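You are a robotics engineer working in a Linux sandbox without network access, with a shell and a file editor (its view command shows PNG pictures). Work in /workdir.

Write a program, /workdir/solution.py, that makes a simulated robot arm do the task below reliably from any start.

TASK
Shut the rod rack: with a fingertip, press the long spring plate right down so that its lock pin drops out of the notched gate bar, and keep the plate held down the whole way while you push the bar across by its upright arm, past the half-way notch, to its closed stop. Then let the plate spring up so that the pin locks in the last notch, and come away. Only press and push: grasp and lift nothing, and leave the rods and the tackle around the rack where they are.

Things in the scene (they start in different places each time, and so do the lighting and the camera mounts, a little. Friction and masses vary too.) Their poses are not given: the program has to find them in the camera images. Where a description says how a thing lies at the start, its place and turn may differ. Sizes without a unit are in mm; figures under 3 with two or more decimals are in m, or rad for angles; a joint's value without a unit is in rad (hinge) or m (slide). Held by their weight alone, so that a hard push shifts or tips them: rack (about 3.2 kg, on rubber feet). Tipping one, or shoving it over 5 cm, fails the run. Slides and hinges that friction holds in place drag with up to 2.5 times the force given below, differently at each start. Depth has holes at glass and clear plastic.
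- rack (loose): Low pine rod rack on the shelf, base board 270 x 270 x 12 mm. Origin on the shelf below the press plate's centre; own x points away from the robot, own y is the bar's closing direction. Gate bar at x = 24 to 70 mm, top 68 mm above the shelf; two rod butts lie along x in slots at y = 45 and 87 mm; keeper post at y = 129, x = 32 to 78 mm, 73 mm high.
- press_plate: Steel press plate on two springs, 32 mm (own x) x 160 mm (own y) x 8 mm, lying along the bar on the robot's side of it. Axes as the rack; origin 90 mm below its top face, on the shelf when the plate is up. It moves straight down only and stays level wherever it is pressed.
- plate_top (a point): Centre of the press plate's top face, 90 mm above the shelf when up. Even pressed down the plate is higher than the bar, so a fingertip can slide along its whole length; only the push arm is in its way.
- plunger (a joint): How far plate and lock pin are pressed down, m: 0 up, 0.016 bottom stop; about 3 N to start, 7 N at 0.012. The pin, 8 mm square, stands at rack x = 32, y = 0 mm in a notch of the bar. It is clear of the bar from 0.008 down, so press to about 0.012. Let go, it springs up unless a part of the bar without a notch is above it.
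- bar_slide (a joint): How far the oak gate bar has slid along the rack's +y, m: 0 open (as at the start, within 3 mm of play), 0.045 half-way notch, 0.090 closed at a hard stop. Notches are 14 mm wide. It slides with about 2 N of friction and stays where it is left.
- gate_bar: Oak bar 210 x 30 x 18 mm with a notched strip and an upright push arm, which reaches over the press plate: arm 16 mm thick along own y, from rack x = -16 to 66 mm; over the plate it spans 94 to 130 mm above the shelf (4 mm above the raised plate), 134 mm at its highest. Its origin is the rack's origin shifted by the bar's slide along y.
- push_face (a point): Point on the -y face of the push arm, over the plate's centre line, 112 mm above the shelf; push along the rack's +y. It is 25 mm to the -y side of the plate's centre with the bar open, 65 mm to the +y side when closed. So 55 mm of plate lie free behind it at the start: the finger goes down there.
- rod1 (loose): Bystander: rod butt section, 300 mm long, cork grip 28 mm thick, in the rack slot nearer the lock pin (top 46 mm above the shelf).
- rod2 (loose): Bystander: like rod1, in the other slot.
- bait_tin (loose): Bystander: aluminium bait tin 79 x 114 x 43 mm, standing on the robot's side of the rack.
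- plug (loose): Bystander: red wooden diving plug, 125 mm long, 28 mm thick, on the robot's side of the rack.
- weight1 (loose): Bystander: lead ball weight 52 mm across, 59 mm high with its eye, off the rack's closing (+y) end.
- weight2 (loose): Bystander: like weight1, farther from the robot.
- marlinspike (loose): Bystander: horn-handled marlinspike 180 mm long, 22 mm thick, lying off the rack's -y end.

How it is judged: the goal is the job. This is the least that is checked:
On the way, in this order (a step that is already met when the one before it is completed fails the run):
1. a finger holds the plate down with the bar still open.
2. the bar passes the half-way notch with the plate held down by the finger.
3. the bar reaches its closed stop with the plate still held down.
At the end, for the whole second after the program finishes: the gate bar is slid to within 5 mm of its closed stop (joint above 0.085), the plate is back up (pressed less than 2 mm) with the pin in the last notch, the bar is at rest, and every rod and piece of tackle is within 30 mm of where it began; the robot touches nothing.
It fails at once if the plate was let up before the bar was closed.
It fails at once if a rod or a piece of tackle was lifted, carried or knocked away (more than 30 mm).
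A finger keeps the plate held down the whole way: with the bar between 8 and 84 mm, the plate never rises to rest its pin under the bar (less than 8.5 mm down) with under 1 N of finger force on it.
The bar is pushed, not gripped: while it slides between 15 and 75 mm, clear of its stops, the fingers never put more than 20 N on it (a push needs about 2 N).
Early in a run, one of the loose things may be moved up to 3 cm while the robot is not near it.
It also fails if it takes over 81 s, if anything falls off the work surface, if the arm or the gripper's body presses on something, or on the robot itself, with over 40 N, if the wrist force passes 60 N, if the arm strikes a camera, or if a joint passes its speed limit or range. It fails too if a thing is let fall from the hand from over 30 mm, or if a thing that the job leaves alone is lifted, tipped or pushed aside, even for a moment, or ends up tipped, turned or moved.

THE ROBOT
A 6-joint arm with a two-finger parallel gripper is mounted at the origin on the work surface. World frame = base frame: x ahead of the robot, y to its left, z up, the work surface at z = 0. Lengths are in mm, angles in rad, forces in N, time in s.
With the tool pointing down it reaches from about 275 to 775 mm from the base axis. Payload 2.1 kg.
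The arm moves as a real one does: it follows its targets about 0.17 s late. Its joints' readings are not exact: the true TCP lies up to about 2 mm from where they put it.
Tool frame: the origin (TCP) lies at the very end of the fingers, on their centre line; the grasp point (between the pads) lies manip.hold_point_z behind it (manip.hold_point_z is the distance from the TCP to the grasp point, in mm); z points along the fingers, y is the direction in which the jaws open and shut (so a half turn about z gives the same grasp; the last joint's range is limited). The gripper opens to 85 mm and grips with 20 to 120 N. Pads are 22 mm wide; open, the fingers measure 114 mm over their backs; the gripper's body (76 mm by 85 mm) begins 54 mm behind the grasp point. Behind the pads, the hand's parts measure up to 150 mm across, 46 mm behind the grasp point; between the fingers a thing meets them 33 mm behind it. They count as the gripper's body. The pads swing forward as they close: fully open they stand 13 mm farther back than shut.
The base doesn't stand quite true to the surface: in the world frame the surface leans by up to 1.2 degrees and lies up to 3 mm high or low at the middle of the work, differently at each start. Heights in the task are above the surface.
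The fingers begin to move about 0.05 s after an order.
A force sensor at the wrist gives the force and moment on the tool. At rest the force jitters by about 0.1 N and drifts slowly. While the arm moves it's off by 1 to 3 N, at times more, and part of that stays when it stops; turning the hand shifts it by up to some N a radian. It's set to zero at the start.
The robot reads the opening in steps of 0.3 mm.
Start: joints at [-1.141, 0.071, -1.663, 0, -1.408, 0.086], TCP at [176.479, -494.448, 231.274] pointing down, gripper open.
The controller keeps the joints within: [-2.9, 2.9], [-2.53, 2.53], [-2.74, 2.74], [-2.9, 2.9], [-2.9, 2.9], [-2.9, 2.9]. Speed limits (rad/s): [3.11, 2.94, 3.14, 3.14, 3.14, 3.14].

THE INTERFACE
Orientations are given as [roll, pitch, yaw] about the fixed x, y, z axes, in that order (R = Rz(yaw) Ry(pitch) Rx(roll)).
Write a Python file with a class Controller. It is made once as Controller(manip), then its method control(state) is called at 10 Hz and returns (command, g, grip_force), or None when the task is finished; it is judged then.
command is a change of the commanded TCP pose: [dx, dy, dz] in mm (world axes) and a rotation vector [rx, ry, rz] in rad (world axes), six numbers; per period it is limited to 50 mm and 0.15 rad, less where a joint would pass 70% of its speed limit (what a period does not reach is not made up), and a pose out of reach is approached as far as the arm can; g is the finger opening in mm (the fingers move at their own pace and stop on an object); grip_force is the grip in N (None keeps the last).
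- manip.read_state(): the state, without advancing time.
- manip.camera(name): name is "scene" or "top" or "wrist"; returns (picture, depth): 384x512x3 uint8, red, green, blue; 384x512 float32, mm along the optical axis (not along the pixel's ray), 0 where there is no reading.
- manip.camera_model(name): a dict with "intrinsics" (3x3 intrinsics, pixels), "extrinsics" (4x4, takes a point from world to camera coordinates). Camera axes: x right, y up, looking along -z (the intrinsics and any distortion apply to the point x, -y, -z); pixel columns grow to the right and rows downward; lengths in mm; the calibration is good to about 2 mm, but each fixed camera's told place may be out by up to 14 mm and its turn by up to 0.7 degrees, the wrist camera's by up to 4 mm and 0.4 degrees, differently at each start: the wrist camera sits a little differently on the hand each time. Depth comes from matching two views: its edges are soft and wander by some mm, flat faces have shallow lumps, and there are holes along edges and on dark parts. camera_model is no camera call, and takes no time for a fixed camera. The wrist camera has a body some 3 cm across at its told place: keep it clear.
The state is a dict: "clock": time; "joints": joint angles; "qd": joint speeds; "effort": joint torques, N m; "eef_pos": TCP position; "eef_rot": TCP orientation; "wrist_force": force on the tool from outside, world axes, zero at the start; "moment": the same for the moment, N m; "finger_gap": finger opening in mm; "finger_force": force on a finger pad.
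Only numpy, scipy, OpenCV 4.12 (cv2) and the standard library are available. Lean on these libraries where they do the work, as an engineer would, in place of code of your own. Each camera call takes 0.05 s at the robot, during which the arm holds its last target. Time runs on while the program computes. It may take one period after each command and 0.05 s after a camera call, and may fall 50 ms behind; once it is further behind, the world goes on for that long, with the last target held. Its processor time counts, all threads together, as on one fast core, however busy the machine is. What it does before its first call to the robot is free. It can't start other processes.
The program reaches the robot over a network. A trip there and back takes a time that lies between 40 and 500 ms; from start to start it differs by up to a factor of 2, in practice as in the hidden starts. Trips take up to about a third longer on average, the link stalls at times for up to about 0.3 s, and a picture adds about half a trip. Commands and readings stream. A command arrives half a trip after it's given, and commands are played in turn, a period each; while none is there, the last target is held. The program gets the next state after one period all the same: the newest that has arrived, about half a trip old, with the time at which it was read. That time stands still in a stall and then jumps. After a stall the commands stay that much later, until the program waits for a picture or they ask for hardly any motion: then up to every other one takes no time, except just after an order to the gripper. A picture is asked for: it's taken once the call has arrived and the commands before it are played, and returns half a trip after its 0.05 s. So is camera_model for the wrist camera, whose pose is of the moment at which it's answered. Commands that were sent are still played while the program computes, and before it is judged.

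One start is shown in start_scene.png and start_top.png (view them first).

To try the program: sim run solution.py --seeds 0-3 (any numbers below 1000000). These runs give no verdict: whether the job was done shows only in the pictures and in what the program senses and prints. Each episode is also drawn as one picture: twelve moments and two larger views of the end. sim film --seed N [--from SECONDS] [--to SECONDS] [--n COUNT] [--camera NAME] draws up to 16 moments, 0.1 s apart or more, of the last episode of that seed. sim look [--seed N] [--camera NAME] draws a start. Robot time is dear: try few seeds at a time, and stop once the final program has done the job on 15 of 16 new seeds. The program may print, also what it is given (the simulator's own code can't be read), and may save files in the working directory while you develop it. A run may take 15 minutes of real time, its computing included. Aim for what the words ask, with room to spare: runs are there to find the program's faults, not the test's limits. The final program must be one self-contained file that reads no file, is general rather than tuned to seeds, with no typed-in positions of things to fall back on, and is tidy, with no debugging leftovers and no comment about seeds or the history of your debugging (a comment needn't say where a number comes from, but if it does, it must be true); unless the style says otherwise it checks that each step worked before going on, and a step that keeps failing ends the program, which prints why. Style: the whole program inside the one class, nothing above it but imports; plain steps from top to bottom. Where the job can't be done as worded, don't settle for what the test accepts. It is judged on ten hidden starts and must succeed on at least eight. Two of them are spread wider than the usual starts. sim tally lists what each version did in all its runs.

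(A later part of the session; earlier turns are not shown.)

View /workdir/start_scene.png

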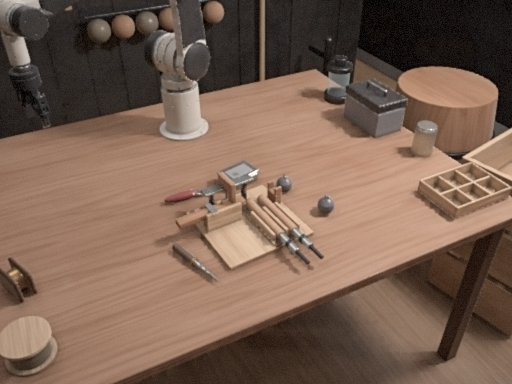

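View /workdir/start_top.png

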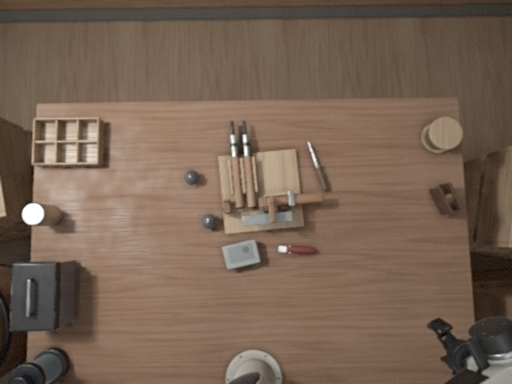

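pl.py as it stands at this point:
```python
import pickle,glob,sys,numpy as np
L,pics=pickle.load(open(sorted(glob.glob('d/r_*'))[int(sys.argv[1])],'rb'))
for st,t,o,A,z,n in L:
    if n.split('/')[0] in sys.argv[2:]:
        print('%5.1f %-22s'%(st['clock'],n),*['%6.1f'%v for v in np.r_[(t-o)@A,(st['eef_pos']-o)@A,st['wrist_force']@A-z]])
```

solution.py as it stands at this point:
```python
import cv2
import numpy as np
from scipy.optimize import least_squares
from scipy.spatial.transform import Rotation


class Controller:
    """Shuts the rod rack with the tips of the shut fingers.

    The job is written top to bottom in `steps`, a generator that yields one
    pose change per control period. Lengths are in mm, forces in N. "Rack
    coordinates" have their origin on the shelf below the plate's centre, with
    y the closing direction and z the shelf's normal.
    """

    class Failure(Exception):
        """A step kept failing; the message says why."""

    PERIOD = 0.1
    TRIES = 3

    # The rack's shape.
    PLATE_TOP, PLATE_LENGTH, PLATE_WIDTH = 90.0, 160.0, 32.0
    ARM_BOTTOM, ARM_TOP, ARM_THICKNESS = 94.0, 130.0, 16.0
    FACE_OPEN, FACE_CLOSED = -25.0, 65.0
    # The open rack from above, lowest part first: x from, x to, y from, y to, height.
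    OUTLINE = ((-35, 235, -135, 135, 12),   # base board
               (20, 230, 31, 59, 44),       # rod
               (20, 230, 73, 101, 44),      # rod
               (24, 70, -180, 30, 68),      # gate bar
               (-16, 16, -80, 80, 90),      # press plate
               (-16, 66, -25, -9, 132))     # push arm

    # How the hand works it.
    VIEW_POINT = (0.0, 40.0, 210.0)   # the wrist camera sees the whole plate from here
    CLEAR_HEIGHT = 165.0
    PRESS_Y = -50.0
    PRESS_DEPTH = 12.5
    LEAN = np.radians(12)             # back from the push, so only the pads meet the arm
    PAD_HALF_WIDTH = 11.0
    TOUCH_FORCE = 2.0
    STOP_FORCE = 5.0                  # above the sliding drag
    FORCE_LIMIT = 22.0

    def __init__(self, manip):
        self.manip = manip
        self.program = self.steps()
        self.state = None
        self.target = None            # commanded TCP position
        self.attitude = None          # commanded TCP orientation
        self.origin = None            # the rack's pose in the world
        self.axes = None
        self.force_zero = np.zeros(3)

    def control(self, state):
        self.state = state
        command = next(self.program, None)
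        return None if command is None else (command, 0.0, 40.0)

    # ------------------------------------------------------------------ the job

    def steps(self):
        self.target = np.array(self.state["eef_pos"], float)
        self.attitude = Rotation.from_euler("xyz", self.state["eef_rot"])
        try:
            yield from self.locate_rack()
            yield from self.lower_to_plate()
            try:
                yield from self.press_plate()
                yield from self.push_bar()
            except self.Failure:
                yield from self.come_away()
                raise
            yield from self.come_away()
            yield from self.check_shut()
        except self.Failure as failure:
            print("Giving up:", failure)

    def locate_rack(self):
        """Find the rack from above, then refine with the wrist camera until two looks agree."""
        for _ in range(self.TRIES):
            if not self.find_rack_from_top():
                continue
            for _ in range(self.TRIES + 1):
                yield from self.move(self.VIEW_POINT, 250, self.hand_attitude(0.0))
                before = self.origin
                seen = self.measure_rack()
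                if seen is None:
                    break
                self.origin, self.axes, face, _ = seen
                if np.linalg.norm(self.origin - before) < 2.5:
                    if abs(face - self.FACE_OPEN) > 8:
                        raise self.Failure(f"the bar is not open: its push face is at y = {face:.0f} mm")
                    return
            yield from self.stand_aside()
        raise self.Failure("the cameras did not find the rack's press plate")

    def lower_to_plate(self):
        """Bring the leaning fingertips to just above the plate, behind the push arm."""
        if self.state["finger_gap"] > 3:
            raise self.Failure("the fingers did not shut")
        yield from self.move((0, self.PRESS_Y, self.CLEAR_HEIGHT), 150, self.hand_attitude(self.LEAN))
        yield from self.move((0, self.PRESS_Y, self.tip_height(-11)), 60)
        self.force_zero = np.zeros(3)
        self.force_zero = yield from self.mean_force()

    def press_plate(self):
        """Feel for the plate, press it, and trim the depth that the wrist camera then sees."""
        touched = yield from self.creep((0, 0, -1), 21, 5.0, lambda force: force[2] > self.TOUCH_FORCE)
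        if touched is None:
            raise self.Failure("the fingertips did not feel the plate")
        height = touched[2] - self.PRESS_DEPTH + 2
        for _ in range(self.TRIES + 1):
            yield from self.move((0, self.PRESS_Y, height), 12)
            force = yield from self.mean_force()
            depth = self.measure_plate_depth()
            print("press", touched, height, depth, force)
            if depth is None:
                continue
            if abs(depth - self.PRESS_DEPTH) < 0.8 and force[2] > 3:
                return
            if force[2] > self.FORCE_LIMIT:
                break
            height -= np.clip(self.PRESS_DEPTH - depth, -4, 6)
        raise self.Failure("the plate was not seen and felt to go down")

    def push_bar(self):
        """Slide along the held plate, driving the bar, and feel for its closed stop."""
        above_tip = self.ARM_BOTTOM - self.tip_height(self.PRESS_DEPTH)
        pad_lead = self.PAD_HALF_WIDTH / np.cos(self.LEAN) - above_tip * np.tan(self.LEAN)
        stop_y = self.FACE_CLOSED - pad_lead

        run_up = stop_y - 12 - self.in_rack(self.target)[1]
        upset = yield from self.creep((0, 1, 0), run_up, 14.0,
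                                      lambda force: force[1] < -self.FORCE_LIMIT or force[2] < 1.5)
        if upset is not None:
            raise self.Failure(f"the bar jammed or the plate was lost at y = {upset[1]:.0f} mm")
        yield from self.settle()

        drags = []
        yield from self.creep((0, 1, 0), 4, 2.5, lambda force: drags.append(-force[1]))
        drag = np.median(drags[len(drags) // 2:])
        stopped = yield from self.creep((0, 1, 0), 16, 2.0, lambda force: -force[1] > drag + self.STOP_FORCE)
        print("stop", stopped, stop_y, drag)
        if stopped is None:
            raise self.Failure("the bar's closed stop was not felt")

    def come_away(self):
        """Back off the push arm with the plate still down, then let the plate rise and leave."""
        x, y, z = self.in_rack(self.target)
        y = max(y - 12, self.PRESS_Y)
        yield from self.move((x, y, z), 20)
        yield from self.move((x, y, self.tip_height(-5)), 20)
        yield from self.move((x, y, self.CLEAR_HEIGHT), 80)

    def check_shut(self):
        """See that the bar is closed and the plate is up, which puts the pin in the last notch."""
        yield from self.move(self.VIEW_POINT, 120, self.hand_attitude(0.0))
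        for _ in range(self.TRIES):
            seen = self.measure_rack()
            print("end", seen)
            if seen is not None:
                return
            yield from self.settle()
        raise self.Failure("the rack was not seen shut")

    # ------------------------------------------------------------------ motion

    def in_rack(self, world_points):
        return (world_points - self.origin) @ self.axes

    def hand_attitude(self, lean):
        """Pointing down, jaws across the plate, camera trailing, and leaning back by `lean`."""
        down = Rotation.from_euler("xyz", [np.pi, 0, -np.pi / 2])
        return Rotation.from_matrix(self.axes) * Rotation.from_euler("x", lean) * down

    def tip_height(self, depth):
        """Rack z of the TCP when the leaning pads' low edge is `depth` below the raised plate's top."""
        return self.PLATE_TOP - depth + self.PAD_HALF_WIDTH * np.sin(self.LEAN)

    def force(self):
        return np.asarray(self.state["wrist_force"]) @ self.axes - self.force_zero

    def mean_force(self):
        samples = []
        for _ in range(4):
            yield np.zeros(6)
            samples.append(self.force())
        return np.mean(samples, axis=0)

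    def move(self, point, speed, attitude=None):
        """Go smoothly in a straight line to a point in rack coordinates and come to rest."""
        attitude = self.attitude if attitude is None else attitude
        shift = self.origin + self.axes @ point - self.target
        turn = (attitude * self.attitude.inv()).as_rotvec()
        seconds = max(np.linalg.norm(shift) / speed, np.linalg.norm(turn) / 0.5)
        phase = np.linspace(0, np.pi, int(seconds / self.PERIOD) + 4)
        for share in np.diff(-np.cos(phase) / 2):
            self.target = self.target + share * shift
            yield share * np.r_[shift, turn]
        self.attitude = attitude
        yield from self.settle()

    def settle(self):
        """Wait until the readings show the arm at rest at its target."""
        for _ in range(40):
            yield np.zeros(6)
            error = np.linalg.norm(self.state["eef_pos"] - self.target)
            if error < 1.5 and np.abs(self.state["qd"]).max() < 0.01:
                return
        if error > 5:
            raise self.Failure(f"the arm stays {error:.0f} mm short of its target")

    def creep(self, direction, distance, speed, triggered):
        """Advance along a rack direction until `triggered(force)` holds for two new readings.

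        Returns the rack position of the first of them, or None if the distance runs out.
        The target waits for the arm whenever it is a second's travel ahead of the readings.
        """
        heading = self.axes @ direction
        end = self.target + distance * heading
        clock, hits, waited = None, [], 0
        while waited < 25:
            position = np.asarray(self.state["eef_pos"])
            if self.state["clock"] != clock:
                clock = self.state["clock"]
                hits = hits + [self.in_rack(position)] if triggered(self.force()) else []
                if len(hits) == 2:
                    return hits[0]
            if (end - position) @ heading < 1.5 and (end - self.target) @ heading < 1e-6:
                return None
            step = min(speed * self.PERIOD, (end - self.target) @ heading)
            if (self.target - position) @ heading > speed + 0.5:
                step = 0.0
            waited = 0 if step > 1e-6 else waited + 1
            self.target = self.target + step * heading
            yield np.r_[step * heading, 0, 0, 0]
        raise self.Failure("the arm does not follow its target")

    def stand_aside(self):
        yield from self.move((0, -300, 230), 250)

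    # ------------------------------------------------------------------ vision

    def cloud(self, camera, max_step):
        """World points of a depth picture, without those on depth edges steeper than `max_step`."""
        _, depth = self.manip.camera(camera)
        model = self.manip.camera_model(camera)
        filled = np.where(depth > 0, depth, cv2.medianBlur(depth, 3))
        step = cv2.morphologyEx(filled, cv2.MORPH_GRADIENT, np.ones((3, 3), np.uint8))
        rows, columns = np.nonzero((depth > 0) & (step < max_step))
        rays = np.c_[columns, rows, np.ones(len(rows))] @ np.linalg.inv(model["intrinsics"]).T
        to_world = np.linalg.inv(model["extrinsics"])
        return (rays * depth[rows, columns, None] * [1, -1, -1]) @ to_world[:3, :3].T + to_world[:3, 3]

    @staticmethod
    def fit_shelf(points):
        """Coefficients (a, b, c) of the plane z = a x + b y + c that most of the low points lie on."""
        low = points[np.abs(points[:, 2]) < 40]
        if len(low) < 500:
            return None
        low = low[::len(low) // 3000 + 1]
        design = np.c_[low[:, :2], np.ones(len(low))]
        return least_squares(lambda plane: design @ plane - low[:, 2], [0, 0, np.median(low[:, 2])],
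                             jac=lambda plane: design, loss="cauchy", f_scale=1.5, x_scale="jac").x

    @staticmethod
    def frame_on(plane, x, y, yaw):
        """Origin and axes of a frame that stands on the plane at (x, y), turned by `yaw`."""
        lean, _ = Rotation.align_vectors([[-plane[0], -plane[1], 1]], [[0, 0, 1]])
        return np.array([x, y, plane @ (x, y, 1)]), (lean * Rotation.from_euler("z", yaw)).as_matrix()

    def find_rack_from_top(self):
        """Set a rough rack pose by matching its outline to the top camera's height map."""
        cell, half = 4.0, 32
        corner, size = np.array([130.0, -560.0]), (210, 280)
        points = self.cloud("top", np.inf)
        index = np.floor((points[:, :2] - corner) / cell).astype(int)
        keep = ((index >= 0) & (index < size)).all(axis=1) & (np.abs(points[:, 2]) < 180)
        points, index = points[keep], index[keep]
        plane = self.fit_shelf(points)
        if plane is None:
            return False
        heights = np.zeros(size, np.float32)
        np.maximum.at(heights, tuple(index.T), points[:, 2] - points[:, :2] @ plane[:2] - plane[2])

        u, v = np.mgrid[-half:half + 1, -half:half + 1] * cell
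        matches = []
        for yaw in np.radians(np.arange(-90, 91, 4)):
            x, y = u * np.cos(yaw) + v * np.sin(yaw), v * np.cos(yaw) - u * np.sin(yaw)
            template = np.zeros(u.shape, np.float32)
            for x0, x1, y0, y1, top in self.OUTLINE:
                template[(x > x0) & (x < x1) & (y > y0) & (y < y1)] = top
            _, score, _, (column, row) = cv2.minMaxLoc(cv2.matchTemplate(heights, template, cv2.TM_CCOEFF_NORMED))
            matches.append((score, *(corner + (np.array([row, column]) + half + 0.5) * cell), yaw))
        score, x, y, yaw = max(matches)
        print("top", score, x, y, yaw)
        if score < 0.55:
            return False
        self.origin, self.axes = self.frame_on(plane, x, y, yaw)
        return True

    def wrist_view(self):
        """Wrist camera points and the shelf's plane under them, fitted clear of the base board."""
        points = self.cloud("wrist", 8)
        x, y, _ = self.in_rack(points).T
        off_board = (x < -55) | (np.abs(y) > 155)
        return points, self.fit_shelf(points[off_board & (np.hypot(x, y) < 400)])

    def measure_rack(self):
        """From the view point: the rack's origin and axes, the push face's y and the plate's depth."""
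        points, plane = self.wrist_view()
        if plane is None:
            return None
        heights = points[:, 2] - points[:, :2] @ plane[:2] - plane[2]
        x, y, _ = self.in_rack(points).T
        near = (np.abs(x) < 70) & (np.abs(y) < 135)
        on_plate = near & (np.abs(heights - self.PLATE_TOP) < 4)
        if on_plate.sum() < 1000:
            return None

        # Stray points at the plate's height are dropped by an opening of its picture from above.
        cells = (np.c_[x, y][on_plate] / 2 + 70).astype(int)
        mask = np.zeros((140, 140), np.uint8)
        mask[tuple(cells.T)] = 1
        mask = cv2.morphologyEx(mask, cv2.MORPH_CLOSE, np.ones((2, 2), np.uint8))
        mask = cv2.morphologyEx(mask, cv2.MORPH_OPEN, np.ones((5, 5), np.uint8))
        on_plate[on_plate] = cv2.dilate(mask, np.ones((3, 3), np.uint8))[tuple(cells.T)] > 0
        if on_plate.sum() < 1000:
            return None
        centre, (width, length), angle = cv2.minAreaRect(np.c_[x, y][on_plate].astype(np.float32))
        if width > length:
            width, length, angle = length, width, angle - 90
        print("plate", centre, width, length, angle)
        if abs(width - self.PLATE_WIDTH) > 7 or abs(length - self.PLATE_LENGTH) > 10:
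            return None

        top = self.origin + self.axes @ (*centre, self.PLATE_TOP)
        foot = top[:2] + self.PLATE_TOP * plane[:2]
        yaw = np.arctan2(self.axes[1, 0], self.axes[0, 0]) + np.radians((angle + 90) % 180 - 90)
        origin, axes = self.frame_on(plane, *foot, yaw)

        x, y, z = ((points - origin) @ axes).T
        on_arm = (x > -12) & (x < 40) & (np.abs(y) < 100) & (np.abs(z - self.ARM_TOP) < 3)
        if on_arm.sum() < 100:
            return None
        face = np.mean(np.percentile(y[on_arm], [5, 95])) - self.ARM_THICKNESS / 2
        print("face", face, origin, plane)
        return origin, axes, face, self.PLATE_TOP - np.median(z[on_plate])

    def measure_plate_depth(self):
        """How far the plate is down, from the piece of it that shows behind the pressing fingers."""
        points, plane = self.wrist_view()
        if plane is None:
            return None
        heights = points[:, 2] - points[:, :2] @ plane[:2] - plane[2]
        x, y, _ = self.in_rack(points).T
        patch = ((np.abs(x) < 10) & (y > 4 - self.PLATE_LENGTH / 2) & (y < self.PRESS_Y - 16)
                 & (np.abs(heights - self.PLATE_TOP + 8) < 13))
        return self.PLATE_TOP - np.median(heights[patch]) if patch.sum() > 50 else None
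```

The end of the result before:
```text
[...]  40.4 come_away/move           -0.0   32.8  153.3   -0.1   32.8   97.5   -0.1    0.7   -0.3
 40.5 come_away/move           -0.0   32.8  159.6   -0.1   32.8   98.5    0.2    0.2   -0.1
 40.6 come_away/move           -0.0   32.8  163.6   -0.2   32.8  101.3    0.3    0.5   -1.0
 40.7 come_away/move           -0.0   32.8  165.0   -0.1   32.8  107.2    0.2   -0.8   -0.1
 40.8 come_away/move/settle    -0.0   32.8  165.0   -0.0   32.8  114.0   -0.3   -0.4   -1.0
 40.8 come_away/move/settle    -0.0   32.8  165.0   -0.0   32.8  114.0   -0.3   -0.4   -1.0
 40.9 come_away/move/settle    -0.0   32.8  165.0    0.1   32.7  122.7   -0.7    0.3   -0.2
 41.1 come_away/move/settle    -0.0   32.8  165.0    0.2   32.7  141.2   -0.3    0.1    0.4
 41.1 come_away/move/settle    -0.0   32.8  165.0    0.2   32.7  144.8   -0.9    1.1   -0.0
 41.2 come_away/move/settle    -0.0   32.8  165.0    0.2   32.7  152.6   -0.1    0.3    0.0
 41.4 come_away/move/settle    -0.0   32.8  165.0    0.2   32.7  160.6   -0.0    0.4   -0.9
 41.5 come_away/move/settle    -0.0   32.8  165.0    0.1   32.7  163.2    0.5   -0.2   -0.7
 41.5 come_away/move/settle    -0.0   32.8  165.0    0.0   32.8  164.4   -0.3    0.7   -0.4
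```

```bash
cd /workdir; cat > solution.py <<'E'
import cv2
import numpy as np
from scipy.optimize import least_squares
from scipy.spatial.transform import Rotation


class Controller:
    """Shuts the rod rack with the tips of the shut fingers.

    The job is written top to bottom in `steps`, a generator that yields one
    pose change per control period. Lengths are in mm, forces in N. "Rack
    coordinates" have their origin on the shelf below the plate's centre, with
    y the closing direction and z the shelf's normal.
    """

    class Failure(Exception):
        """A step kept failing; the message says why."""

    PERIOD = 0.1
    TRIES = 3

    # The rack's shape.
    PLATE_TOP, PLATE_LENGTH, PLATE_WIDTH = 90.0, 160.0, 32.0
    ARM_BOTTOM, ARM_TOP, ARM_THICKNESS = 94.0, 130.0, 16.0
    FACE_OPEN, FACE_CLOSED = -25.0, 65.0
    # The open rack from above, lowest part first: x from, x to, y from, y to, height.
    OUTLINE = ((-35, 235, -135, 135, 12),   # base board
               (20, 230, 31, 59, 44),       # rod
               (20, 230, 73, 101, 44),      # rod
               (24, 70, -180, 30, 68),      # gate bar
               (-16, 16, -80, 80, 90),      # press plate
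               (-16, 66, -25, -9, 132))     # push arm

    # The robot.
    PAD_HALF_WIDTH = 11.0
    FLEX = 0.4                        # the most the arm gives under load, mm per N

    # How the hand works the rack; places are in rack coordinates.
    OPEN_VIEW = (0.0, 40.0, 210.0)    # the wrist camera sees the whole plate
    SHUT_VIEW = (0.0, 100.0, 210.0)   # it sees the push arm at the closed stop
    CLEAR_HEIGHT = 165.0
    PRESS_Y = -50.0
    PRESS_DEPTH = 12.0
    LEAN = np.radians(12)             # back from the push, so only the pads meet the arm
    STOP_WINDOW = 9.0                 # how far the closed stop may be from where it was seen
    TOUCH_FORCE = 2.0
    STOP_FORCE = 3.5                  # on top of the sliding drag
    FORCE_LIMIT = 21.0

    def __init__(self, manip):
        self.manip = manip
        self.program = self.steps()
        self.state = None
        self.target = None            # commanded TCP position
        self.attitude = None          # commanded TCP orientation
        self.origin = None            # the rack's pose in the world
        self.axes = None
        self.force_zero = np.zeros(3)

    def control(self, state):
        self.state = state
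        command = next(self.program, None)
        return None if command is None else (command, 0.0, 40.0)

    # ------------------------------------------------------------------ the job

    def steps(self):
        self.target = np.array(self.state["eef_pos"], float)
        self.attitude = Rotation.from_euler("xyz", self.state["eef_rot"])
        try:
            yield from self.locate_rack()
            yield from self.lower_to_plate()
            try:
                yield from self.press_plate()
                drag = yield from self.push_bar()
                yield from self.seat_bar(drag)
            except self.Failure:
                yield from self.come_away()
                raise
            yield from self.come_away()
            yield from self.check_shut()
        except self.Failure as failure:
            print("Giving up:", failure)

    def locate_rack(self):
        """Find the rack from above, then refine with the wrist camera until two looks agree."""
        start, start_attitude = self.target, self.attitude
        for _ in range(self.TRIES):
            if not self.find_rack_from_top():
                continue
            for look in range(self.TRIES + 1):
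                yield from self.move(self.OPEN_VIEW, 250, self.hand_attitude(0.0))
                before = self.origin
                points, plane = self.wrist_view()
                length = self.fit_plate(points, plane)
                if length is None:
                    break
                steady = look > 0 and np.linalg.norm(self.origin - before) < 2.5
                face = self.push_face(points, plane)
                if steady and abs(length - self.PLATE_LENGTH) < 9 and face is not None:
                    if abs(face - self.FACE_OPEN) > 8:
                        raise self.Failure(f"the bar is not open: its push face is at y = {face:.0f} mm")
                    return
            yield from self.move(self.in_rack(start), 250, start_attitude)
        raise self.Failure("the cameras did not find the rack's press plate")

    def lower_to_plate(self):
        """Bring the leaning fingertips to just above the plate, behind the push arm."""
        if self.state["finger_gap"] > 3:
            raise self.Failure("the fingers did not shut")
        yield from self.move((0, self.PRESS_Y, self.CLEAR_HEIGHT), 150, self.hand_attitude(self.LEAN))
        yield from self.move((0, self.PRESS_Y, self.tip_height(-11)), 60)
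        self.force_zero = yield from self.mean_force()

    def press_plate(self):
        """Feel for the plate, press it, and trim the depth that the wrist camera then sees."""
        touched = yield from self.creep((0, 0, -1), 23, 5.0, lambda force: force[2] > self.TOUCH_FORCE)
        if touched is None:
            raise self.Failure("the fingertips did not feel the plate")
        height = touched[2] - self.PRESS_DEPTH
        for _ in range(self.TRIES + 1):
            yield from self.move((0, self.PRESS_Y, height), 12)
            depth = self.plate_depth(*self.wrist_view(), 4 - self.PLATE_LENGTH / 2, self.PRESS_Y - 15)
            force = yield from self.mean_force()
            if force[2] > self.FORCE_LIMIT:
                raise self.Failure(f"the plate resists with {force[2]:.0f} N")
            if depth is None:
                continue
            if abs(depth - self.PRESS_DEPTH) < 1.0 and force[2] > 3:
                return
            height -= np.clip(self.PRESS_DEPTH - depth, -4, 6)
        raise self.Failure("the plate was not seen and felt to go down")

    def push_bar(self):
        """Slide along the held plate and drive the bar to near its stop. Returns the sliding drag."""
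        drags = []

        def upset(force):
            drags.append(-force[1])
            return -force[1] > self.FORCE_LIMIT or force[2] < self.TOUCH_FORCE

        for _ in range(self.TRIES):
            distance = self.stop_y() - self.STOP_WINDOW - self.in_rack(self.target)[1]
            place = yield from self.creep((0, 1, 0), distance, 12.0, upset)
            if place is None:
                return np.median(drags[-25:])
            # Either the pin catches or the plate has gone light: ease off and press deeper.
            x, _, z = self.in_rack(self.target)
            yield from self.move((x, place[1] - 2, z - 1), 20)
        raise self.Failure(f"the bar jams or the plate slips away at y = {place[1]:.0f} mm")

    def seat_bar(self, drag):
        """Inch on until the force rises above the drag and stays there: the closed stop."""
        level = min(drag + self.STOP_FORCE, self.FORCE_LIMIT)
        end = self.stop_y() + self.STOP_WINDOW + self.FLEX * level
        for _ in range(self.TRIES):
            distance = end - self.in_rack(self.target)[1]
            place = yield from self.creep((0, 1, 0), distance, 1.6, lambda force: -force[1] > level)
            if place is None:
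                break
            yield from self.settle()
            force = yield from self.mean_force()
            reached = self.in_rack(self.state["eef_pos"])[1]
            if -force[1] > level and reached > self.stop_y() - self.STOP_WINDOW:
                return
        raise self.Failure("the bar's closed stop was not felt")

    def come_away(self):
        """Back off the push arm with the plate still down, then let the plate rise and leave."""
        x, y, z = self.in_rack(self.target)
        y = max(y - 18, self.PRESS_Y)
        yield from self.move((x, y, z), 20)
        yield from self.move((x, y, self.tip_height(-5)), 20)
        yield from self.move((x, y, self.CLEAR_HEIGHT), 80)

    def check_shut(self):
        """See that the bar is closed and the plate is up, which puts the pin in the last notch."""
        for _ in range(self.TRIES):
            yield from self.move(self.SHUT_VIEW, 120, self.hand_attitude(0.0))
            points, plane = self.wrist_view()
            face, depth = self.push_face(points, plane), self.plate_depth(points, plane, -40, 40)
            if face is not None and depth is not None and face > self.FACE_CLOSED - 4 and depth < 2:
                print(f"The rack is shut: bar at {face - self.FACE_OPEN:.1f} mm, plate {depth:.1f} mm down.")
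                return
        raise self.Failure(f"the rack was not seen shut (push face at y = {face}, plate down by {depth})")

    # ------------------------------------------------------------------ geometry

    def in_rack(self, world_points):
        return (world_points - self.origin) @ self.axes

    def hand_attitude(self, lean):
        """Pointing down, jaws across the plate, camera trailing, and leaning back by `lean`."""
        down = Rotation.from_euler("xyz", [np.pi, 0, -np.pi / 2])
        return Rotation.from_matrix(self.axes) * Rotation.from_euler("x", lean) * down

    def tip_height(self, depth):
        """Rack z of the TCP when the leaning pads' low edge is `depth` below the raised plate's top."""
        return self.PLATE_TOP - depth + self.PAD_HALF_WIDTH * np.sin(self.LEAN)

    def stop_y(self):
        """Rack y of the TCP when the pads hold the push arm's lower edge at the closed stop."""
        above_tip = self.ARM_BOTTOM - self.tip_height(self.PRESS_DEPTH)
        return self.FACE_CLOSED - self.PAD_HALF_WIDTH / np.cos(self.LEAN) + above_tip * np.tan(self.LEAN)

    # ------------------------------------------------------------------ motion and force

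    def force(self):
        return np.asarray(self.state["wrist_force"]) @ self.axes - self.force_zero

    def mean_force(self):
        samples = []
        for _ in range(4):
            yield np.zeros(6)
            samples.append(self.force())
        return np.mean(samples, axis=0)

    def slack(self):
        """How far from its target the arm may come to rest under the present load."""
        return 0.7 + self.FLEX * np.linalg.norm(self.force())

    def move(self, point, speed, attitude=None):
        """Go smoothly in a straight line to a point in rack coordinates and come to rest."""
        attitude = self.attitude if attitude is None else attitude
        shift = self.origin + self.axes @ point - self.target
        turn = (attitude * self.attitude.inv()).as_rotvec()
        seconds = max(np.linalg.norm(shift) / speed, np.linalg.norm(turn) / 0.5)
        phase = np.linspace(0, np.pi, int(seconds / self.PERIOD) + 4)
        for share in np.diff(-np.cos(phase) / 2):
            self.target = self.target + share * shift
            yield share * np.r_[shift, turn]
        self.attitude = attitude
        yield from self.settle()

    def settle(self):
        """Wait until the readings show the arm at rest at its target."""
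        for waited in range(30):
            yield np.zeros(6)
            error = np.linalg.norm(self.state["eef_pos"] - self.target)
            if waited >= 3 and error < self.slack() and np.abs(self.state["qd"]).max() < 0.01:
                return
        if error > self.slack() + 3:
            raise self.Failure(f"the arm stays {error:.0f} mm short of its target")

    def creep(self, direction, distance, speed, triggered):
        """Advance along a rack direction until `triggered(force)` holds for two new readings.

        Returns the rack position of the first of them, or None if the distance runs out.
        The target waits for the arm whenever it is a second's travel ahead of the readings.
        """
        heading = self.axes @ direction
        clock, hits, waited = None, [], 0
        while waited < 30:
            position = np.asarray(self.state["eef_pos"])
            if self.state["clock"] != clock:
                clock = self.state["clock"]
                hits = hits + [self.in_rack(position)] if triggered(self.force()) else []
                if len(hits) == 2:
                    return hits[0]
            lead = (self.target - position) @ heading - self.slack()
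            if distance <= 0 and lead < 0:
                return None
            step = np.clip(distance, 0, speed * self.PERIOD) if lead < speed else 0.0
            waited = 0 if step > 0 else waited + 1
            distance -= step
            self.target = self.target + step * heading
            yield np.r_[step * heading, 0, 0, 0]
        raise self.Failure("the arm does not follow its target")

    # ------------------------------------------------------------------ vision

    def cloud(self, camera, max_step):
        """World points of a depth picture, without those on depth edges steeper than `max_step`."""
        _, depth = self.manip.camera(camera)
        model = self.manip.camera_model(camera)
        filled = np.where(depth > 0, depth, cv2.medianBlur(depth, 3))
        step = cv2.morphologyEx(filled, cv2.MORPH_GRADIENT, np.ones((3, 3), np.uint8))
        rows, columns = np.nonzero((depth > 0) & (step < max_step))
        rays = np.c_[columns, rows, np.ones(len(rows))] @ np.linalg.inv(model["intrinsics"]).T
        to_world = np.linalg.inv(model["extrinsics"])
        return (rays * depth[rows, columns, None] * [1, -1, -1]) @ to_world[:3, :3].T + to_world[:3, 3]

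    @staticmethod
    def fit_shelf(points):
        """Coefficients (a, b, c) of the plane z = a x + b y + c that most of the low points lie on."""
        low = points[np.abs(points[:, 2]) < 40]
        if len(low) < 500:
            raise Controller.Failure("the camera does not see the shelf")
        low = low[::len(low) // 3000 + 1]
        design = np.c_[low[:, :2], np.ones(len(low))]
        return least_squares(lambda plane: design @ plane - low[:, 2], [0, 0, np.median(low[:, 2])],
                             jac=lambda plane: design, loss="cauchy", f_scale=1.5, x_scale="jac").x

    @staticmethod
    def heights(points, plane):
        return points[:, 2] - points[:, :2] @ plane[:2] - plane[2]

    def place_rack(self, plane, x, y, yaw):
        """Stand the rack's frame on the shelf at (x, y), turned by `yaw`."""
        lean, _ = Rotation.align_vectors([[-plane[0], -plane[1], 1]], [[0, 0, 1]])
        self.origin = np.array([x, y, plane @ (x, y, 1)])
        self.axes = (lean * Rotation.from_euler("z", yaw)).as_matrix()

    def find_rack_from_top(self):
        """Set a rough rack pose by matching its outline to the top camera's height map."""
        cell, half = 4.0, 32
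        corner, size = np.array([130.0, -560.0]), (210, 280)   # the map covers the arm's reach ahead
        points = self.cloud("top", np.inf)
        index = np.floor((points[:, :2] - corner) / cell).astype(int)
        keep = ((index >= 0) & (index < size)).all(axis=1) & (np.abs(points[:, 2]) < 180)
        plane = self.fit_shelf(points[keep])
        height_map = np.zeros(size, np.float32)
        np.maximum.at(height_map, tuple(index[keep].T), self.heights(points[keep], plane))

        u, v = np.mgrid[-half:half + 1, -half:half + 1] * cell
        matches = []
        for yaw in np.radians(np.arange(-88, 89, 4)):
            x, y = u * np.cos(yaw) + v * np.sin(yaw), v * np.cos(yaw) - u * np.sin(yaw)
            template = np.zeros(u.shape, np.float32)
            for x0, x1, y0, y1, top in self.OUTLINE:
                template[(x > x0) & (x < x1) & (y > y0) & (y < y1)] = top
            scores = cv2.matchTemplate(height_map, template, cv2.TM_CCOEFF_NORMED)
            _, score, _, (column, row) = cv2.minMaxLoc(scores)
            matches.append((score, *(corner + (np.array([row, column]) + half + 0.5) * cell), yaw))
        score, x, y, yaw = max(matches)
        if score < 0.55:
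            return False
        self.place_rack(plane, x, y, yaw)
        return True

    def wrist_view(self):
        """Wrist camera points and the shelf's plane under them, fitted clear of the base board."""
        points = self.cloud("wrist", 8)
        x, y, _ = self.in_rack(points).T
        off_board = (x < -55) | (np.abs(y) > 155)
        return points, self.fit_shelf(points[off_board & (np.hypot(x, y) < 400)])

    def fit_plate(self, points, plane):
        """Centre the rack's frame on the raised plate. Returns the length seen, or None if it is no plate."""
        x, y, _ = self.in_rack(points).T
        level = np.abs(self.heights(points, plane) - self.PLATE_TOP) < 4
        spots = np.c_[x, y][level & (np.abs(x) < 70) & (np.abs(y) < 135)]

        # An opening of the plan view drops stray points on the sides of taller parts.
        cells = tuple((spots / 2 + 70).astype(int).T)
        mask = np.zeros((140, 140), np.uint8)
        mask[cells] = 1
        mask = cv2.morphologyEx(mask, cv2.MORPH_CLOSE, np.ones((3, 3), np.uint8))
        mask = cv2.morphologyEx(mask, cv2.MORPH_OPEN, np.ones((5, 5), np.uint8))
        spots = spots[cv2.dilate(mask, np.ones((3, 3), np.uint8))[cells] > 0]
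        if len(spots) < 1000:
            return None
        centre, (width, length), angle = cv2.minAreaRect(spots.astype(np.float32))
        if width > length:
            width, length, angle = length, width, angle - 90
        if abs(width - self.PLATE_WIDTH) > 8 or length < self.PLATE_LENGTH / 2:
            return None

        top = self.origin + self.axes @ (*centre, self.PLATE_TOP)
        yaw = np.arctan2(self.axes[1, 0], self.axes[0, 0]) + np.radians((angle + 90) % 180 - 90)
        self.place_rack(plane, *(top[:2] + self.PLATE_TOP * plane[:2]), yaw)
        return length

    def push_face(self, points, plane):
        """Rack y of the push face, from the top of the push arm; None if that is not seen."""
        x, y, _ = self.in_rack(points).T
        level = np.abs(self.heights(points, plane) - self.ARM_TOP) < 3
        arm = y[level & (x > -12) & (x < 40) & (np.abs(y) < 100)]
        return np.percentile(arm, [5, 95]).mean() - self.ARM_THICKNESS / 2 if len(arm) > 100 else None

    def plate_depth(self, points, plane, y_from, y_to):
        """How far the plate is down, from a stretch of its top; None if that is not seen."""
        x, y, _ = self.in_rack(points).T
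        depths = self.PLATE_TOP - self.heights(points, plane)
        patch = depths[(np.abs(x) < 10) & (y > y_from) & (y < y_to) & (depths > -5) & (depths < 21)]
        return np.median(patch) if len(patch) > 50 else None
E
python3 - <<'E'
s=open('/workdir/wrap.txt').read()
s=s.replace("        if r is None: pickle","        if r is None: s.summary(); pickle")
s+='''    def fit_plate(s,*a):
        r=_C.fit_plate(s,*a); print('plate',r,s.origin.round(1),round(np.degrees(np.arctan2(s.axes[1,0],s.axes[0,0])),1)); return r
    def push_face(s,*a):
        r=_C.push_face(s,*a); print('face',r); return r
    def plate_depth(s,*a):
        r=_C.plate_depth(s,*a); print('depth',r); return r
    def summary(s):
        for ph in('push_bar','seat_bar'):
            L=[l for l in s.log if l[5].startswith(ph)]
            if not L: continue
            F=np.array([l[0]['wrist_force']@l[3]-l[4] for l in L]);P=np.array([(l[0]['eef_pos']-l[2])@l[3] for l in L])
            print(ph,'t',round(L[0][0]['clock'],1),'Fy med/min',np.median(F[:,1]).round(1),F[:,1].min().round(1),'Fz',F[:,2].min().round(1),F[:,2].max().round(1),'z',P[:,2].min().round(1),P[:,2].max().round(1),'y end',P[-1,1].round(1),'j6',L[-1][0]['joints'][5].round(2))
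'''
open('/workdir/wrap.txt','w').write(s)
E
cat solution.py wrap.txt > dev.py; sim run dev.py --seeds 0-1; python3 pl.py -1 seat_bar come_away
```

```text
seed 0: ran (48.18 s, 0.32 s of it while the program computed)
  peaks (forces smoothed over 0.04 s; joint_speed as a share of its limit): {'wrist_N': 19.92, 'joint_speed': 0.29}
  printed:
    plate 157.63888549804688 [538.3   8.7   3.1] 8.1
    face -23.78172542854624
    plate 157.18569946289062 [538.6   7.4   3.1] 8.3
    face -22.374644114639693
    depth 11.734949364266654
    face 65.97090072072785
    depth -0.2500022482705191
    The rack is shut: bar at 91.0 mm, plate -0.3 mm down.
    push_bar t 20.4 Fy med/min -11.3 -12.2 Fz 6.1 8.4 z 78.6 79.4 y end 40.5 j6 1.36
    seat_bar t 29.1 Fy med/min -11.7 -17.7 Fz 7.3 8.5 z 78.5 78.6 y end 56.5 j6 1.39
seed 1: ran (42.43 s, 0.34 s of it while the program computed)
  peaks (forces smoothed over 0.04 s; joint_speed as a share of its limit): {'wrist_N': 21.31, 'joint_speed': 0.34}
  printed:
    plate 159.17474365234375 [422.1  98.1   2.5] 18.7
    face -24.537318912050775
    plate 158.95144653320312 [422.   98.4   2.6] 19.1
    face -25.63959274163218
    depth 11.471028919345116
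    face 63.24356786315634
    depth -0.12325383108894528
    The rack is shut: bar at 88.2 mm, plate -0.1 mm down.
    push_bar t 17.3 Fy med/min -11.0 -11.9 Fz 5.9 7.3 z 79.0 79.6 y end 40.8 j6 1.41
    seat_bar t 25.7 Fy med/min -11.2 -19.9 Fz 6.0 7.1 z 78.9 79.0 y end 54.5 j6 1.44
seed 0 drawn, picture: /workdir/pics/film_6_0.png
seed 1 drawn, picture: /workdir/pics/film_6_1.png
2 run
 29.1 seat_bar/creep            0.0   47.8   79.2   -0.4   41.7   78.6   -3.1  -11.9    8.2
 29.2 seat_bar/creep            0.0   48.0   79.2   -0.4   42.2   78.6   -3.8  -11.7    7.9
 29.3 seat_bar/creep            0.0   48.1   79.2   -0.4   43.4   78.6   -4.0  -11.9    7.6
 29.4 seat_bar/creep            0.0   48.3   79.2   -0.4   44.8   78.6   -3.4  -11.4    7.9
 29.5 seat_bar/creep            0.0   48.5   79.2   -0.4   45.3   78.6   -3.4  -11.4    7.3
 29.6 seat_bar/creep            0.0   48.6   79.2   -0.4   45.4   78.6   -3.4  -11.7    7.5
 29.7 seat_bar/creep            0.0   48.8   79.2   -0.4   45.4   78.6   -3.3  -11.7    7.7
 29.8 seat_bar/creep            0.0   48.9   79.2   -0.4   45.4   78.6   -3.5  -12.1    7.7
 29.9 seat_bar/creep            0.0   49.1   79.2   -0.4   45.4   78.6   -3.4  -11.9    7.7
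 30.0 seat_bar/creep            0.0   49.3   79.2   -0.4   45.5   78.6   -3.5  -10.9    7.5
 30.1 seat_bar/creep            0.0   49.4   79.2   -0.4   45.7   78.6   -3.5  -11.7    7.8
 30.1 seat_bar/creep            0.0   49.6   79.2   -0.4   45.7   78.6   -3.7  -12.0    8.0
 30.3 seat_bar/creep            0.0   49.7   79.2   -0.4   46.1   78.6   -3.3  -11.6    7.9
 30.4 seat_bar/creep            0.0   49.9   79.2   -0.4   46.3   78.6   -3.4  -11.9    7.8
 30.5 seat_bar/creep            0.0   50.1   79.2   -0.4   46.5   78.6   -3.2  -11.7    7.9
 30.6 seat_bar/creep            0.0   50.2   79.2   -0.4   46.6   78.6   -3.2  -11.9    7.8
 30.7 seat_bar/creep            0.0   50.4   79.2   -0.4   46.8   78.6   -3.3  -11.7    7.9
 30.8 seat_bar/creep            0.0   50.5   79.2   -0.5   46.9   78.6   -3.2  -11.8    8.0
 30.9 seat_bar/creep            0.0   50.7   79.2   -0.4   47.0   78.6   -3.3  -11.3    8.0
 31.0 seat_bar/creep            0.0   50.9   79.2   -0.4   47.2   78.6   -3.7  -11.8    8.2
 31.1 seat_bar/creep            0.0   51.0   79.2   -0.4   47.3   78.6   -3.4  -11.6    7.9
 31.2 seat_bar/creep            0.0   51.2   79.2   -0.5   47.5   78.6   -3.1  -11.3    8.2
 31.3 seat_bar/creep            0.0   51.3   79.2   -0.5   47.8   78.6   -3.3  -11.6    7.8
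 31.4 seat_bar/creep            0.0   51.5   79.2   -0.5   48.0   78.6   -3.3  -11.8    8.1
 31.6 seat_bar/creep            0.0   51.7   79.2   -0.4   48.1   78.6   -3.2  -12.0    8.1
 31.6 seat_bar/creep            0.0   51.8   79.2   -0.5   48.3   78.6   -3.4  -12.3    7.9
 31.7 seat_bar/creep            0.0   52.0   79.2   -0.4   48.4   78.6   -3.2  -11.5    7.8
 31.8 seat_bar/creep            0.0   52.1   79.2   -0.4   48.6   78.6   -3.0  -11.3    8.1
 31.8 seat_bar/creep            0.0   52.3   79.2   -0.4   48.6   78.6   -3.0  -11.3    8.1
 32.0 seat_bar/creep            0.0   52.5   79.2   -0.4   48.8   78.6   -3.3  -12.0    7.9
 32.1 seat_bar/creep            0.0   52.6   79.2   -0.4   49.0   78.6   -3.3  -11.7    8.0
 32.2 seat_bar/creep            0.0   52.8   79.2   -0.4   49.2   78.6   -3.3  -11.3    8.0
 32.3 seat_bar/creep            0.0   52.9   79.2   -0.4   49.3   78.6   -3.3  -11.6    7.9
 32.4 seat_bar/creep            0.0   53.1   79.2   -0.4   49.4   78.6   -3.1  -11.2    8.0
 32.5 seat_bar/creep            0.0   53.3   79.2   -0.4   49.6   78.6   -3.1  -11.6    7.7
 32.6 seat_bar/creep            0.0   53.4   79.2   -0.4   49.8   78.6   -3.1  -11.8    7.8
 32.7 seat_bar/creep            0.0   53.6   79.2   -0.4   49.9   78.6   -3.4  -11.7    7.9
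 32.8 seat_bar/creep            0.0   53.7   79.2   -0.4   50.1   78.6   -3.5  -11.6    8.0
 32.9 seat_bar/creep            0.0   53.9   79.2   -0.4   50.2   78.6   -3.5  -11.8    8.2
 33.0 seat_bar/creep            0.0   54.1   79.2   -0.4   50.4   78.6   -3.5  -11.4    8.0
 33.1 seat_bar/creep            0.0   54.2   79.2   -0.5   50.6   78.6   -3.3  -11.5    7.9
 33.2 seat_bar/creep            0.0   54.4   79.2   -0.4   50.7   78.6   -3.0  -11.3    8.0
 33.3 seat_bar/creep            0.0   54.5   79.2   -0.4   50.9   78.6   -3.3  -12.0    8.2
 33.4 seat_bar/creep            0.0   54.7   79.2   -0.5   51.1   78.6   -3.2  -11.4    8.3
 33.5 seat_bar/creep            0.0   54.9   79.2   -0.5   51.2   78.5   -3.3  -11.0    8.3
 33.6 seat_bar/creep            0.0   55.0   79.2   -0.5   51.4   78.6   -3.1  -11.7    7.9
 33.7 seat_bar/creep            0.0   55.2   79.2   -0.5   51.7   78.5   -3.6  -11.4    7.5
 33.8 seat_bar/creep            0.0   55.3   79.2   -0.5   51.8   78.5   -3.1  -11.5    8.0
 33.9 seat_bar/creep            0.0   55.5   79.2   -0.5   51.8   78.5   -3.4  -11.4    8.0
 34.0 seat_bar/creep            0.0   55.7   79.2   -0.5   51.9   78.6   -3.5  -11.5    8.1
 34.1 seat_bar/creep           -0.0   55.8   79.2   -0.5   52.1   78.5   -3.7  -11.9    7.7
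 34.2 seat_bar/creep           -0.0   56.0   79.2   -0.5   52.4   78.5   -3.4  -11.5    8.0
 34.3 seat_bar/creep           -0.0   56.1   79.2   -0.5   52.6   78.5   -3.2  -11.9    8.0
 34.4 seat_bar/creep           -0.0   56.3   79.2   -0.5   52.6   78.5   -3.6  -11.4    7.9
 34.4 seat_bar/creep           -0.0   56.5   79.2   -0.5   52.6   78.5   -3.6  -11.4    7.9
 34.6 seat_bar/creep           -0.0   56.6   79.2   -0.5   53.0   78.6   -3.5  -11.3    8.0
 34.7 seat_bar/creep           -0.0   56.8   79.2   -0.5   53.1   78.5   -3.3  -11.8    8.2
 34.8 seat_bar/creep           -0.0   56.9   79.2   -0.5   53.3   78.5   -3.1  -12.0    8.1
 34.9 seat_bar/creep           -0.0   57.1   79.2   -0.5   53.5   78.5   -3.2  -11.7    7.8
 35.0 seat_bar/creep           -0.0   57.3   79.2   -0.5   53.7   78.5   -3.4  -11.2    7.7
 35.1 seat_bar/creep           -0.0   57.4   79.2   -0.5   53.8   78.5   -3.1  -12.1    7.8
 35.2 seat_bar/creep           -0.0   57.6   79.2   -0.5   54.0   78.5   -3.5  -11.9    7.6
 35.3 seat_bar/creep           -0.0   57.7   79.2   -0.5   54.1   78.5   -3.5  -11.7    8.0
 35.4 seat_bar/creep           -0.0   57.9   79.2   -0.5   54.3   78.5   -3.4  -11.8    7.8
 35.5 seat_bar/creep           -0.0   58.1   79.2   -0.5   54.5   78.5   -3.5  -11.6    7.9
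 35.6 seat_bar/creep           -0.0   58.2   79.2   -0.5   54.6   78.5   -3.1  -11.9    7.9
 35.7 seat_bar/creep           -0.0   58.4   79.2   -0.5   54.8   78.5   -3.1  -12.0    7.9
 35.8 seat_bar/creep           -0.0   58.5   79.2   -0.5   54.9   78.5   -3.2  -11.7    7.8
 35.9 seat_bar/creep           -0.0   58.7   79.2   -0.5   55.0   78.5   -3.8  -12.1    7.9
 36.0 seat_bar/creep           -0.0   58.9   79.2   -0.5   55.2   78.5   -3.6  -11.4    8.1
 36.1 seat_bar/creep           -0.0   59.0   79.2   -0.5   55.3   78.5   -3.6  -11.8    8.3
 36.2 seat_bar/creep           -0.0   59.2   79.2   -0.5   55.5   78.5   -3.8  -12.6    8.1
 36.3 seat_bar/creep           -0.0   59.3   79.2   -0.5   55.6   78.5   -3.8  -13.8    8.2
 36.4 seat_bar/creep           -0.0   59.5   79.2   -0.5   55.6   78.5   -4.2  -14.7    8.3
 36.5 seat_bar/creep           -0.0   59.7   79.2   -0.5   55.6   78.5   -4.1  -15.8    8.3
 36.6 seat_bar/settle          -0.0   59.7   79.2   -0.5   55.7   78.5   -4.3  -16.5    8.2
 36.7 seat_bar/settle          -0.0   59.7   79.2   -0.5   55.7   78.6   -4.5  -17.2    8.4
 36.8 seat_bar/settle          -0.0   59.7   79.2   -0.5   55.7   78.5   -4.4  -17.4    8.5
 36.9 seat_bar/settle          -0.0   59.7   79.2   -0.4   56.0   78.6   -3.1  -14.1    7.7
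 37.0 seat_bar/mean_force      -0.0   59.7   79.2   -0.4   56.1   78.6   -3.7  -17.7    8.2
 37.1 seat_bar/mean_force      -0.0   59.7   79.2   -0.3   56.2   78.6   -3.5  -17.5    7.8
 37.2 seat_bar/mean_force      -0.0   59.7   79.2   -0.3   56.3   78.6   -3.0  -15.2    7.8
 37.3 seat_bar/mean_force      -0.0   59.7   79.2   -0.3   56.5   78.6   -3.0  -16.5    7.9
 37.4 come_away/move           -0.0   59.3   79.2   -0.3   56.6   78.6   -3.2  -17.7    7.8
 37.5 come_away/move           -0.0   58.2   79.2   -0.3   56.6   78.6   -3.1  -17.7    7.7
 37.6 come_away/move           -0.0   56.6   79.2   -0.3   56.6   78.6   -3.3  -17.8    7.8
 37.7 come_away/move           -0.0   54.4   79.2   -0.3   56.6   78.6   -3.1  -17.8    7.9
 37.8 come_away/move           -0.0   51.9   79.2   -0.3   56.6   78.6   -3.1  -17.7    7.8
 37.9 come_away/move           -0.0   49.4   79.2   -0.3   56.6   78.6   -3.1  -17.8    7.7
 38.0 come_away/move           -0.0   46.9   79.2   -0.3   56.6   78.6   -3.4  -17.8    7.8
 38.1 come_away/move           -0.0   44.8   79.2   -0.3   56.6   78.6   -3.2  -17.4    7.6
 38.2 come_away/move           -0.0   43.1   79.2   -0.3   56.6   78.6   -3.2  -17.6    7.9
 38.3 come_away/move           -0.0   42.0   79.2   -0.3   56.4   78.6   -2.3  -11.5    7.5
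 38.4 come_away/move           -0.0   41.7   79.2   -0.3   56.2   78.6   -1.4   -5.2    6.7
 38.5 come_away/move/settle    -0.0   41.7   79.2   -0.3   56.0   78.7   -0.4    0.4    6.6
 38.6 come_away/move/settle    -0.0   41.7   79.2   -0.2   55.5   78.9   -0.3    7.0    6.8
 38.7 come_away/move/settle    -0.0   41.7   79.2   -0.1   52.5   78.9    0.2    7.8    6.7
 38.8 come_away/move/settle    -0.0   41.7   79.2   -0.1   50.9   78.9    0.6    7.0    6.8
 38.9 come_away/move/settle    -0.0   41.7   79.2   -0.1   48.7   78.9    0.1    6.9    7.1
 39.0 come_away/move/settle    -0.0   41.7   79.2   -0.0   46.1   78.9    0.3    7.8    6.4
 39.1 come_away/move/settle    -0.0   41.7   79.2   -0.0   45.1   78.9   -0.2    8.0    6.7
 39.2 come_away/move           -0.0   41.7   79.5   -0.0   44.5   78.9   -0.4    7.8    6.7
 39.3 come_away/move           -0.0   41.7   80.4   -0.0   44.3   78.9   -0.1    7.3    6.8
 39.4 come_away/move           -0.0   41.7   81.9   -0.0   44.2   78.9   -0.0    8.0    6.8
 39.5 come_away/move           -0.0   41.7   83.7   -0.0   44.2   78.9   -0.1    7.9    6.9
 39.6 come_away/move           -0.0   41.7   85.9   -0.0   44.3   78.9    0.2    8.1    6.7
 39.7 come_away/move           -0.0   41.7   88.3   -0.0   44.3   78.9    0.2    8.0    6.7
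 39.8 come_away/move           -0.0   41.7   90.6   -0.0   44.3   78.9    0.3    8.0    6.7
 39.9 come_away/move           -0.0   41.7   92.8   -0.1   44.3   78.9    0.4    7.9    7.1
 40.0 come_away/move           -0.0   41.7   94.6   -0.1   44.3   79.0    0.5    7.9    6.4
 40.1 come_away/move           -0.0   41.7   96.1   -0.1   44.3   79.2    0.9    7.1    6.4
 40.2 come_away/move           -0.0   41.7   97.0   -0.1   44.3   79.7    1.8    7.1    6.1
 40.3 come_away/move           -0.0   41.7   97.3   -0.1   44.3   81.1    1.6    7.0    6.1
 40.4 come_away/move/settle    -0.0   41.7   97.3   -0.2   44.1   84.0    1.2    5.5    4.9
 40.5 come_away/move/settle    -0.0   41.7   97.3   -0.2   43.9   85.9    1.7    4.5    4.4
 40.6 come_away/move/settle    -0.0   41.7   97.3   -0.4   43.0   88.6    0.8    3.4    3.8
 40.8 come_away/move/settle    -0.0   41.7   97.3   -0.4   42.3   91.1   -0.1    2.7    2.6
 40.8 come_away/move/settle    -0.0   41.7   97.3   -0.4   41.9   91.9   -0.1   -0.2   -0.6
 40.8 come_away/move/settle    -0.0   41.7   97.3   -0.4   41.5   93.0   -0.5    0.4   -0.0
 40.9 come_away/move/settle    -0.0   41.7   97.3   -0.3   41.4   94.7   -0.6    0.3   -0.1
 41.1 come_away/move           -0.0   41.7   98.7   -0.1   41.5   96.7   -0.2    0.6   -0.1
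 41.2 come_away/move           -0.0   41.7  102.7   -0.1   41.5   97.0    0.1    0.1   -0.3
 41.3 come_away/move           -0.0   41.7  109.0   -0.1   41.5   97.1    0.3    0.3   -0.1
 41.4 come_away/move           -0.0   41.7  117.1   -0.1   41.5   97.2    0.4    0.3   -0.3
 41.5 come_away/move           -0.0   41.7  126.3   -0.1   41.5   97.2    0.2    0.4   -0.4
 41.6 come_away/move           -0.0   41.7  136.0   -0.0   41.5   97.3    0.3    0.3   -0.2
 41.7 come_away/move           -0.0   41.7  145.2   -0.0   41.5   97.3    0.5    0.4   -0.6
 41.8 come_away/move           -0.0   41.7  153.3   -0.0   41.5   97.3   -0.1    0.4   -0.4
 41.9 come_away/move           -0.0   41.7  159.6   -0.1   41.5   97.7   -0.2    0.5   -0.4
 42.0 come_away/move           -0.0   41.7  163.6   -0.2   41.6  100.6    0.2    0.1   -1.1
 42.1 come_away/move           -0.0   41.7  165.0   -0.2   41.6  104.6   -0.2    0.2   -0.0
 42.2 come_away/move/settle    -0.0   41.7  165.0   -0.1   41.7  110.7    1.1    1.0   -0.6
 42.3 come_away/move/settle    -0.0   41.7  165.0    0.1   41.8  122.6    0.7   -0.7   -0.1
 42.4 come_away/move/settle    -0.0   41.7  165.0    0.2   41.9  132.0   -0.6   -0.3    0.5
 42.5 come_away/move/settle    -0.0   41.7  165.0    0.2   41.9  136.6   -0.9   -0.6   -0.1
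 42.6 come_away/move/settle    -0.0   41.7  165.0    0.2   42.0  145.5    0.1   -0.3   -0.2
 42.7 come_away/move/settle    -0.0   41.7  165.0    0.2   41.8  153.8    0.9    0.2    0.0
 42.8 come_away/move/settle    -0.0   41.7  165.0    0.2   41.8  158.3    1.0   -0.2   -0.5
 42.9 come_away/move/settle    -0.0   41.7  165.0    0.2   41.7  161.8    0.3    0.6   -0.1
 43.0 come_away/move/settle    -0.0   41.7  165.0   -0.0   41.7  164.5   -0.1    0.3   -0.2
```

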